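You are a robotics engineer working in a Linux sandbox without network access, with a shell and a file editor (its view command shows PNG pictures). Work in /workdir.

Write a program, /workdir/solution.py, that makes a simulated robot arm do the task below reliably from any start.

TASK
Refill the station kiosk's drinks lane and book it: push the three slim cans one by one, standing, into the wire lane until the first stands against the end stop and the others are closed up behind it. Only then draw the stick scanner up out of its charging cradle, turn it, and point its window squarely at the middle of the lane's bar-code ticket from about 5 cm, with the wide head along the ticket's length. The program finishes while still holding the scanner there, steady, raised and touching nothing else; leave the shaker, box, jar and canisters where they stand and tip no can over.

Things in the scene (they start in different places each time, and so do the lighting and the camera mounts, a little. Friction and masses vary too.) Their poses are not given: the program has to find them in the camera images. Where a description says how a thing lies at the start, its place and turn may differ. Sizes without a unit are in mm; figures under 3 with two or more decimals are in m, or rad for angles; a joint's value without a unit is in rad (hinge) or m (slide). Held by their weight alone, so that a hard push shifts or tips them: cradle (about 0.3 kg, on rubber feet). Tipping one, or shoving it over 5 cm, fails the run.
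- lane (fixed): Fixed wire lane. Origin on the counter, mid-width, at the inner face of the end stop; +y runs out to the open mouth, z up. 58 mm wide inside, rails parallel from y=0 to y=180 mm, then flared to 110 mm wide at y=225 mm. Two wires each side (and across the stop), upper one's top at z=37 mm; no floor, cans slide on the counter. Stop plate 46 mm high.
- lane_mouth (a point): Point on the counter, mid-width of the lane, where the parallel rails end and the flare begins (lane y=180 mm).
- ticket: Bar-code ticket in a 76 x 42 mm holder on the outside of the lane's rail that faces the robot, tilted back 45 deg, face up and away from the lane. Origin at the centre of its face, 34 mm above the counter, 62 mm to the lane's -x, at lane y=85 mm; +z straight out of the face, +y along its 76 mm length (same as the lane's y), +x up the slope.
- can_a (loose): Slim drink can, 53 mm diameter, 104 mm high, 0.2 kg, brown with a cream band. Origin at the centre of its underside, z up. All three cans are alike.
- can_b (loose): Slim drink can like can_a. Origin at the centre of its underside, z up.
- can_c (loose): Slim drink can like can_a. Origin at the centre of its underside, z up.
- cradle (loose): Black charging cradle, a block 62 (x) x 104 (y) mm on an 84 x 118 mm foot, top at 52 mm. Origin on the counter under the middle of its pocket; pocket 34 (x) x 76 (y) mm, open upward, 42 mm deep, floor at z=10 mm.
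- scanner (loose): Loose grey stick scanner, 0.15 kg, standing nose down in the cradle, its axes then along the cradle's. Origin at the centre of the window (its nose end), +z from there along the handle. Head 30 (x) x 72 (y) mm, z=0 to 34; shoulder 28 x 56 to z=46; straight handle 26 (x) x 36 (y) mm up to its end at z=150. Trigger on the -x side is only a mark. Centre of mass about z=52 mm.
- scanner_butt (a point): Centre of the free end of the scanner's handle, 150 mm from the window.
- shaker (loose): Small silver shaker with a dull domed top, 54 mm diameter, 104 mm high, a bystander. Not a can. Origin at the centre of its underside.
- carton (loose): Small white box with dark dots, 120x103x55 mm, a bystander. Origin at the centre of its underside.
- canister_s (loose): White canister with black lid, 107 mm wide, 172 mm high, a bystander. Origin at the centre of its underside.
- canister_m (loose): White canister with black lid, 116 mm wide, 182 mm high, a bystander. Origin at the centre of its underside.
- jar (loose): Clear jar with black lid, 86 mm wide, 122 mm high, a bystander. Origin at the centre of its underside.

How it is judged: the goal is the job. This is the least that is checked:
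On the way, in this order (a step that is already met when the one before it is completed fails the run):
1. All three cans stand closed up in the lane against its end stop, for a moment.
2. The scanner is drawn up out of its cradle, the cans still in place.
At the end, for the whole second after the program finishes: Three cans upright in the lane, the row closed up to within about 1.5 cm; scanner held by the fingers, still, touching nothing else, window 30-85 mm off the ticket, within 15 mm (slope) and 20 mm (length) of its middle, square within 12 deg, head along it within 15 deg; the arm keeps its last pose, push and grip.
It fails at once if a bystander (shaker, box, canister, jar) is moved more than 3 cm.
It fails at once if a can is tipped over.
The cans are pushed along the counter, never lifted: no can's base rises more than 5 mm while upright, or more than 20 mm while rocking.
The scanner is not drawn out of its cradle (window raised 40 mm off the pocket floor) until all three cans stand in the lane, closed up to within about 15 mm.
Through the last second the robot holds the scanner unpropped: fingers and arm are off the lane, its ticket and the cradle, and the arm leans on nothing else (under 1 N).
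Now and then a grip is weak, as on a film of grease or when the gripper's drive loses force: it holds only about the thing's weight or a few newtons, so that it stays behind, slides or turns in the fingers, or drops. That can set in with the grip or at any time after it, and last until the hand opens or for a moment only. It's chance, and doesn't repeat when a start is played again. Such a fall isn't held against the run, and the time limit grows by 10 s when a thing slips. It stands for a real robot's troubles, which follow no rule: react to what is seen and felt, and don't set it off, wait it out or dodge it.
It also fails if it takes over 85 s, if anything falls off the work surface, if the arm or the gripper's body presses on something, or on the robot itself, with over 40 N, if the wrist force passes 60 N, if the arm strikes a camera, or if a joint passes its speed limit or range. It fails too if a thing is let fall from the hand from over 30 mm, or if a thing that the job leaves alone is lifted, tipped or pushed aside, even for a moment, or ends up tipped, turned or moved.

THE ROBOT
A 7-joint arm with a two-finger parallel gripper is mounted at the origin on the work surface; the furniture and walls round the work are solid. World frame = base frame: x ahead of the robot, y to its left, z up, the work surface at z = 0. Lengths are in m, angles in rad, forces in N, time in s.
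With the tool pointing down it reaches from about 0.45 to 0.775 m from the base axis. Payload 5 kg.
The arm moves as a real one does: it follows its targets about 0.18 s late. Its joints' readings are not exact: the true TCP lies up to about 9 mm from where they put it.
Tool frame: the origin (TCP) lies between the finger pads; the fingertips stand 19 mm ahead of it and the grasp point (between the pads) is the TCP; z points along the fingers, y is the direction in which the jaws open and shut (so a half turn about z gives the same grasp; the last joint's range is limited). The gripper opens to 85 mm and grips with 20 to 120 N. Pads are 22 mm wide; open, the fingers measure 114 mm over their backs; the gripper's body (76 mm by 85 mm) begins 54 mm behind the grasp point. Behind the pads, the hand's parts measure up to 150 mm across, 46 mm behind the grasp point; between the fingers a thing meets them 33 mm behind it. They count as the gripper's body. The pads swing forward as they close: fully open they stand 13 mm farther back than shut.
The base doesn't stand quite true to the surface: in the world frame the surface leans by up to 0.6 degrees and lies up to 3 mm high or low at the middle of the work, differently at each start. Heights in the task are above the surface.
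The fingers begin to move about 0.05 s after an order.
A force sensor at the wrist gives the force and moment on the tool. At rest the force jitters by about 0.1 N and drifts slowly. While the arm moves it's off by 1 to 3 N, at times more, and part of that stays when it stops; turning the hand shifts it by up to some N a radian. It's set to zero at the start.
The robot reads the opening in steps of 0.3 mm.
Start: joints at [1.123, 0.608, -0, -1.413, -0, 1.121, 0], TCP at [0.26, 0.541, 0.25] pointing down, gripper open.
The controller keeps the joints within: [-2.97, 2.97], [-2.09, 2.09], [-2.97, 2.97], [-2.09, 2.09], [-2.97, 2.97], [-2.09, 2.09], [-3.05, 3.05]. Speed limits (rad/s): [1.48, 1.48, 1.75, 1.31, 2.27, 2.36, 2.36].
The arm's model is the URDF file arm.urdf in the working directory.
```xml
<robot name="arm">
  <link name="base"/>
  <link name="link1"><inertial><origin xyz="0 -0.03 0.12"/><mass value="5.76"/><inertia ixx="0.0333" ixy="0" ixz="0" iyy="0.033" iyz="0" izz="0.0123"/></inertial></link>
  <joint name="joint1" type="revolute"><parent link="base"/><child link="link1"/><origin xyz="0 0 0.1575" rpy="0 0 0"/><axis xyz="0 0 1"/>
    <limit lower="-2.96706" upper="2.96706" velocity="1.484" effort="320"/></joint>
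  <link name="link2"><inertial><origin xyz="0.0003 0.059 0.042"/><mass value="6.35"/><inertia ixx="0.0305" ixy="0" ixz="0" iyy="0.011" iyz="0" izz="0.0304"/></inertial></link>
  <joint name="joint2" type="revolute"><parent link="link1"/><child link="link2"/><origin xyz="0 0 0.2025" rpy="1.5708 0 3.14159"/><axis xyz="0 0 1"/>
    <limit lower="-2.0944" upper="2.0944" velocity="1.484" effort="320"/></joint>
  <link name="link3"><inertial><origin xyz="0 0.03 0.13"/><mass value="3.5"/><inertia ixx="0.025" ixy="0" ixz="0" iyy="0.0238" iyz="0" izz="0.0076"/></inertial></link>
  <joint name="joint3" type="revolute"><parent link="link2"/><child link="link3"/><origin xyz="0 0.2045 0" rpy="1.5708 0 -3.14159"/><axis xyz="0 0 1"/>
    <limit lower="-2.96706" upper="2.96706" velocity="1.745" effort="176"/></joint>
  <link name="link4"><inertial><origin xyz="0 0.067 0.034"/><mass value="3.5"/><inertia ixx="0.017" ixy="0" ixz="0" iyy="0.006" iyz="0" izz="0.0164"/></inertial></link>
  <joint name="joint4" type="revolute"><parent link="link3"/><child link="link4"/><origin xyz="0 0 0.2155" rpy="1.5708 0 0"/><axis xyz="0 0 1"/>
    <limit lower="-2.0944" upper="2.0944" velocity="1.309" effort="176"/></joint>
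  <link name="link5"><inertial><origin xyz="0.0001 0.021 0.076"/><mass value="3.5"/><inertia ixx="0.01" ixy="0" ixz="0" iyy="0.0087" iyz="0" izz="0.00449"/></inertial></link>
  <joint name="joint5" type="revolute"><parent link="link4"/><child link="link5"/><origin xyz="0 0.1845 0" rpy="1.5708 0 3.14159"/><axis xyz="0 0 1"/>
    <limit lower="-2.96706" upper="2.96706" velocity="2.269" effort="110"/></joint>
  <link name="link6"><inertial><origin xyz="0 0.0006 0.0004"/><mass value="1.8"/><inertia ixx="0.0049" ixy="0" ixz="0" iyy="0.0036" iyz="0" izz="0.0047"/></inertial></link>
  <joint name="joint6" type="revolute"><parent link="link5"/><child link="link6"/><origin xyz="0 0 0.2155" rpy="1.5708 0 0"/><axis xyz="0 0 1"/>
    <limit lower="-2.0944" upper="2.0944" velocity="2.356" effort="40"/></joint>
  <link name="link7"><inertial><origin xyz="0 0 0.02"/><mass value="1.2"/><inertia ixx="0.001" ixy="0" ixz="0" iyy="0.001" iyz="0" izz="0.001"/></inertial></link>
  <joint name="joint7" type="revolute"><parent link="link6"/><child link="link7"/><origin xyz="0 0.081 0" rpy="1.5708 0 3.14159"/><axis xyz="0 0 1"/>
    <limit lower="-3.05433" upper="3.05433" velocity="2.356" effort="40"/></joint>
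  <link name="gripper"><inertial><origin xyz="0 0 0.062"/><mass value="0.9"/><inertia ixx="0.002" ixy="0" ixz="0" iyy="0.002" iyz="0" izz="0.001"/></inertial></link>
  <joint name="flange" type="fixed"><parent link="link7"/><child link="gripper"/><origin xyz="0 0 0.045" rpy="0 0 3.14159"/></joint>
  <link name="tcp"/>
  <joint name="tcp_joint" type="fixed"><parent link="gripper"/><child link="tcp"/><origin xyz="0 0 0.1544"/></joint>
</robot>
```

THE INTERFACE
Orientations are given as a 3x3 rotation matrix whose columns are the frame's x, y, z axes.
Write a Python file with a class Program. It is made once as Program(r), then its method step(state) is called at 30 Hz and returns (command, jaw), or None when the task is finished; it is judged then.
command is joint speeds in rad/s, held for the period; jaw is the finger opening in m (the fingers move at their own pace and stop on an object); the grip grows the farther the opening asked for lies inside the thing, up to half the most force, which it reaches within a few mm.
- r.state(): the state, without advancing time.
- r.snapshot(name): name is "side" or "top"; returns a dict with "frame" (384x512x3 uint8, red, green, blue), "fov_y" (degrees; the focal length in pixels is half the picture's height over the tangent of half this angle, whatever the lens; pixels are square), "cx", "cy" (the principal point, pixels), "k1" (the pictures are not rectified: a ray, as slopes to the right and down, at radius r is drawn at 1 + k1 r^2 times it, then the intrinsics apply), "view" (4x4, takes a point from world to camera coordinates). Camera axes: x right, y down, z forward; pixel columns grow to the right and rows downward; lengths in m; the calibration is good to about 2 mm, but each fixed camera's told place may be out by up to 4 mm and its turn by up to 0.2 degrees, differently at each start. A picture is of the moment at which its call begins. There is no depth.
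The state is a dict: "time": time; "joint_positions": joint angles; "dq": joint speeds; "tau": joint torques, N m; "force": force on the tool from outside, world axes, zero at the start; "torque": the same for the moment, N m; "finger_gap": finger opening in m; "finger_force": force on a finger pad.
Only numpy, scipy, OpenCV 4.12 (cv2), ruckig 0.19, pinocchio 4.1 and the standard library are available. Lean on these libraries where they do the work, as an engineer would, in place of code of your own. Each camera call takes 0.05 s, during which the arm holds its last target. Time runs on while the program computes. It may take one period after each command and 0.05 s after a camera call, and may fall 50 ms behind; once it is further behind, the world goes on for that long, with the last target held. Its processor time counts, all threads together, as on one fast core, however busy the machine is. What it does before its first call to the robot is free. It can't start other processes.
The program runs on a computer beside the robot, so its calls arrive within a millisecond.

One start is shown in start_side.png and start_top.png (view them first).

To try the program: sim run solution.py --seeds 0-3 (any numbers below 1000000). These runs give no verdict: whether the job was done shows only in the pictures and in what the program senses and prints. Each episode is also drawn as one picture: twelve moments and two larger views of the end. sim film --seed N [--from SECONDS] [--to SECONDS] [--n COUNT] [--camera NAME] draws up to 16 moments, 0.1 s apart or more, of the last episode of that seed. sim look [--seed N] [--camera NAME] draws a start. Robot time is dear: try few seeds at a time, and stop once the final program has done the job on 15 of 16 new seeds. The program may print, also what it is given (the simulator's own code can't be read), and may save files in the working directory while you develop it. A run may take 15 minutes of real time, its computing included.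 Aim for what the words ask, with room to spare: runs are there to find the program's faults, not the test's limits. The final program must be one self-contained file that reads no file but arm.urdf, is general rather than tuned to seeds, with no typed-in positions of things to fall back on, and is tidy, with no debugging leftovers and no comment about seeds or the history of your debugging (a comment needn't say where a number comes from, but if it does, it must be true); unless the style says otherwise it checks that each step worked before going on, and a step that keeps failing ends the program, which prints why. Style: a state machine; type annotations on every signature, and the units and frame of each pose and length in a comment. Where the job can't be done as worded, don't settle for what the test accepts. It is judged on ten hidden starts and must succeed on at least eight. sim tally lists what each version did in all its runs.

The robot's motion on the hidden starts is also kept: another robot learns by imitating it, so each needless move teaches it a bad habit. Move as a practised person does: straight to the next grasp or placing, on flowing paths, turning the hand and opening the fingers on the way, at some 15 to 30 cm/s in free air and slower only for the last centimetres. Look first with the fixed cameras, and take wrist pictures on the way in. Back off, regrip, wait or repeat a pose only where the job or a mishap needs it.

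View /workdir/start_side.png

View /workdir/start_top.png

```bash
cd /workdir; ls -la; sim --help; sim run --help; sim look --help; sim film --help; nproc; python -V
```

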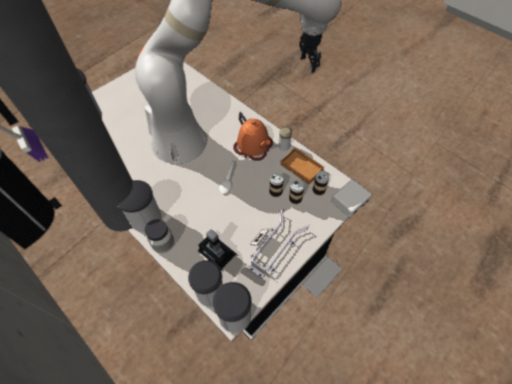

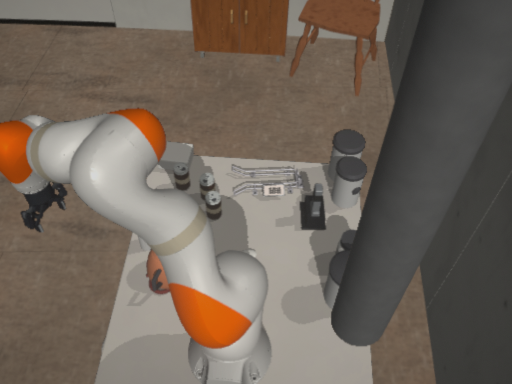

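```text
total 472
drwxr-xr-x  3 agent agent   4096 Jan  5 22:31 .
drwxr-xr-x 23 root  root    4096 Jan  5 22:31 ..
-rw-r--r--  1 agent agent   3293 Jan  1  1970 arm.urdf
drwxr-xr-x  2 agent agent   4096 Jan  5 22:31 pics
-rw-r--r--  1 agent agent 256746 Jan  1  1970 start_side.png
-rw-r--r--  1 agent agent 207915 Jan  1  1970 start_top.png
usage: sim [-h] {run,look,film,tally} ...

positional arguments:
  {run,look,film,tally}

options:
  -h, --help            show this help message and exit
usage: sim run [-h] [--seeds SEEDS] [--film] program

positional arguments:
  program

options:
  -h, --help     show this help message and exit
  --seeds SEEDS
  --film
usage: sim look [-h] [--seed SEED] [--camera CAMERA]

options:
  -h, --help       show this help message and exit
  --seed SEED
  --camera CAMERA
usage: sim film [-h] [--seed SEED] [--from START] [--to STOP] [--n N]
                [--camera CAMERA]

options:
  -h, --help       show this help message and exit
  --seed SEED
  --from START
  --to STOP
  --n N
  --camera CAMERA
4
Python 3.13.15
```

```bash
cd /workdir; for s in 0 1 2; do sim look --seed $s; done; ls -la pics; sim tally; python -c "
import cv2
for n in ['side','top']:
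    im=cv2.imread(f'start_{n}.png');print(im.shape)
a=cv2.imread('start_side.png')[100:340,110:380];b=cv2.imread('start_top.png')[110:270,130:400]
cv2.imwrite('/tmp/a.png',cv2.resize(a,None,fx=5,fy=5,interpolation=cv2.INTER_CUBIC));cv2.imwrite('/tmp/b.png',cv2.resize(b,None,fx=5,fy=5,interpolation=cv2.INTER_CUBIC))"; pip list 2>/dev/null
```

View /tmp/a.png

View /tmp/b.png

```text
picture: /workdir/pics/look_1.png
picture: /workdir/pics/look_2.png
picture: /workdir/pics/look_3.png
total 760
drwxr-xr-x 2 agent agent   4096 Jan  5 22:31 .
drwxr-xr-x 3 agent agent   4096 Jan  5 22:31 ..
-rw-r--r-- 1 agent agent 251245 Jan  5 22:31 look_1.png
-rw-r--r-- 1 agent agent 254039 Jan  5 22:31 look_2.png
-rw-r--r-- 1 agent agent 256984 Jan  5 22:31 look_3.png
no runs yet
(384, 512, 3)
(384, 512, 3)
```

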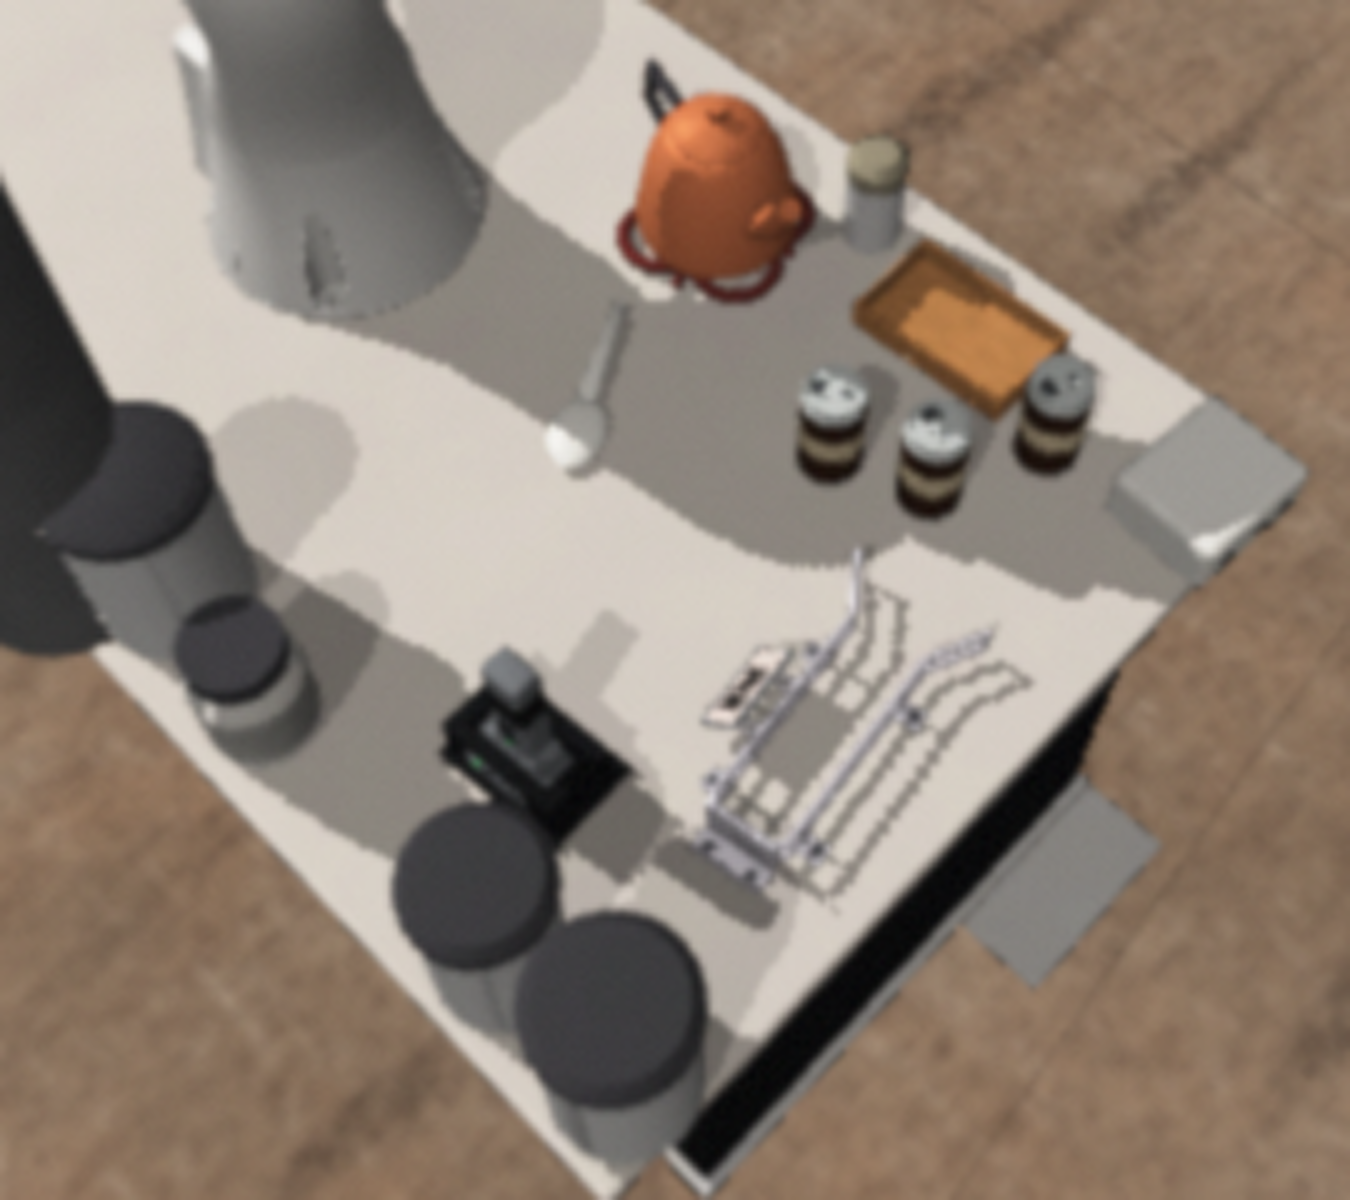

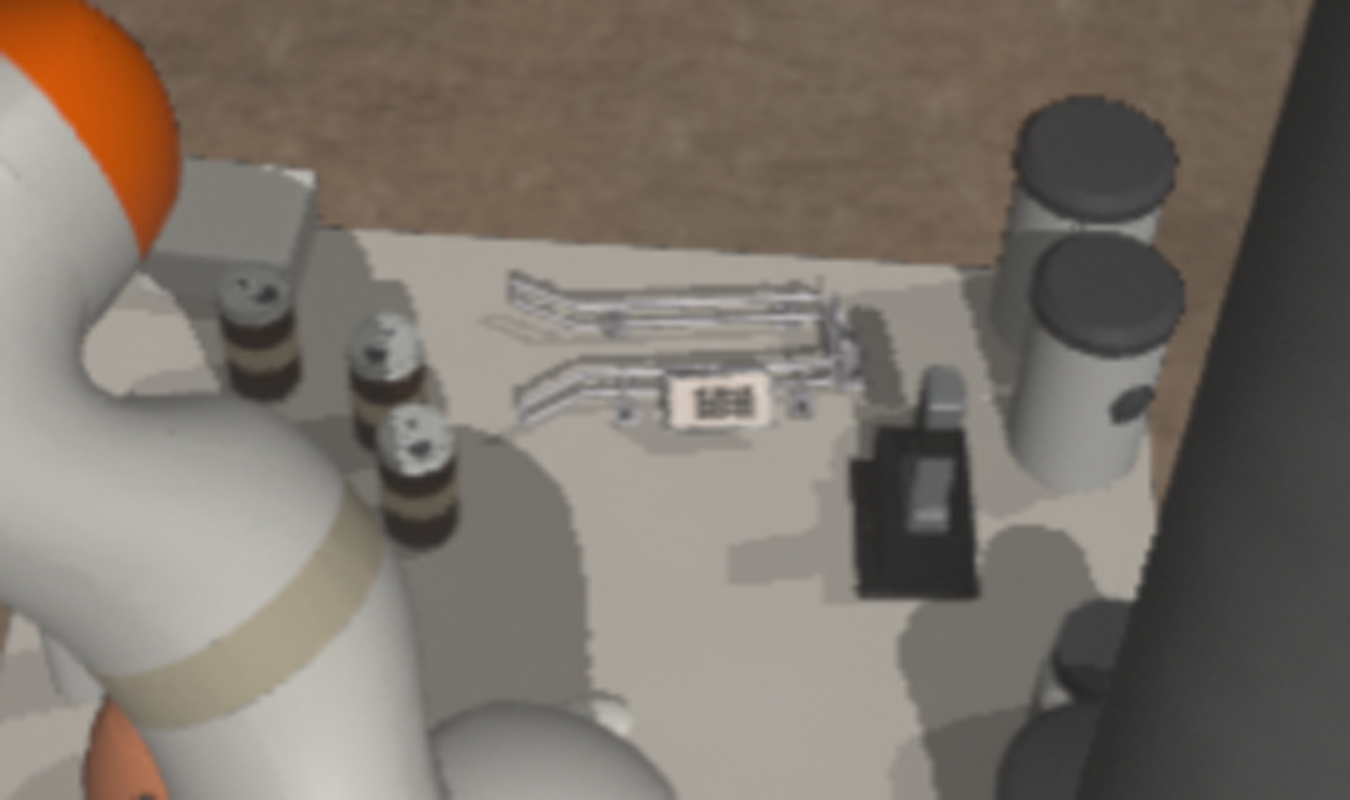

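```bash
cd /workdir; mkdir -p data; cat > probe.py <<'E'
import pickle, time, numpy as np
class Program:
    def __init__(s, r):
        s.r=r
    def step(s, st):
        d={n:s.r.snapshot(n) for n in ('side','top')}
        d['side2']=s.r.snapshot('side'); d['top2']=s.r.snapshot('top'); d['state']=st
        f='data/p_%d.pkl'%int(abs(d['side']['view'][0][3])*1e7)
        pickle.dump(d,open(f,'wb')); print(f)
        return None
E
time sim run probe.py --seeds 0-11; ls data pics
```

View /workdir/pics/look_2.png

```text
seed 0: ran (1.5 s)
  peaks (forces smoothed over 0.04 s; joint_speed as a share of its limit): {'wrist_N': 0.03, 'joint_speed': 0.0}
  printed:
    data/p_3074914.pkl
seed 1: ran (1.5 s)
  peaks (forces smoothed over 0.04 s; joint_speed as a share of its limit): {'wrist_N': 0.03, 'joint_speed': 0.0}
  printed:
    data/p_2905845.pkl
seed 2: ran (1.5 s)
  peaks (forces smoothed over 0.04 s; joint_speed as a share of its limit): {'wrist_N': 0.06, 'joint_speed': 0.0}
  printed:
    data/p_3471253.pkl
seed 3: ran (1.5 s)
  peaks (forces smoothed over 0.04 s; joint_speed as a share of its limit): {'wrist_N': 0.02, 'joint_speed': 0.0}
  printed:
    data/p_3381598.pkl
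seed 4: ran (1.5 s)
  peaks (forces smoothed over 0.04 s; joint_speed as a share of its limit): {'wrist_N': 0.03, 'joint_speed': 0.0}
  printed:
    data/p_3042851.pkl
seed 5: ran (1.5 s)
  peaks (forces smoothed over 0.04 s; joint_speed as a share of its limit): {'wrist_N': 0.02, 'joint_speed': 0.0}
  printed:
    data/p_3308260.pkl
seed 6: ran (1.5 s)
  peaks (forces smoothed over 0.04 s; joint_speed as a share of its limit): {'wrist_N': 0.04, 'joint_speed': 0.0}
  printed:
    data/p_3430429.pkl
seed 7: ran (1.5 s)
  peaks (forces smoothed over 0.04 s; joint_speed as a share of its limit): {'wrist_N': 0.03, 'joint_speed': 0.0}
  printed:
    data/p_3133833.pkl
seed 8: ran (1.5 s)
  peaks (forces smoothed over 0.04 s; joint_speed as a share of its limit): {'wrist_N': 0.04, 'joint_speed': 0.0}
  printed:
    data/p_3320902.pkl
seed 9: ran (1.5 s)
  peaks (forces smoothed over 0.04 s; joint_speed as a share of its limit): {'wrist_N': 0.02, 'joint_speed': 0.0}
  printed:
    data/p_3386399.pkl
seed 10: ran (1.5 s)
  peaks (forces smoothed over 0.04 s; joint_speed as a share of its limit): {'wrist_N': 0.03, 'joint_speed': 0.0}
  printed:
    data/p_3054643.pkl
seed 11: ran (1.5 s)
  peaks (forces smoothed over 0.04 s; joint_speed as a share of its limit): {'wrist_N': 0.03, 'joint_speed': 0.0}
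  printed:
    data/p_3343982.pkl
12 run
data:
p_2905845.pkl
p_3042851.pkl
p_3054643.pkl
p_3074914.pkl
p_3133833.pkl
p_3308260.pkl
p_3320902.pkl
p_3343982.pkl
p_3381598.pkl
p_3386399.pkl
p_3430429.pkl
p_3471253.pkl

pics:
look_1.png
look_2.png
look_3.png

real	0m15.556s
user	0m0.028s
sys	0m0.007s
```

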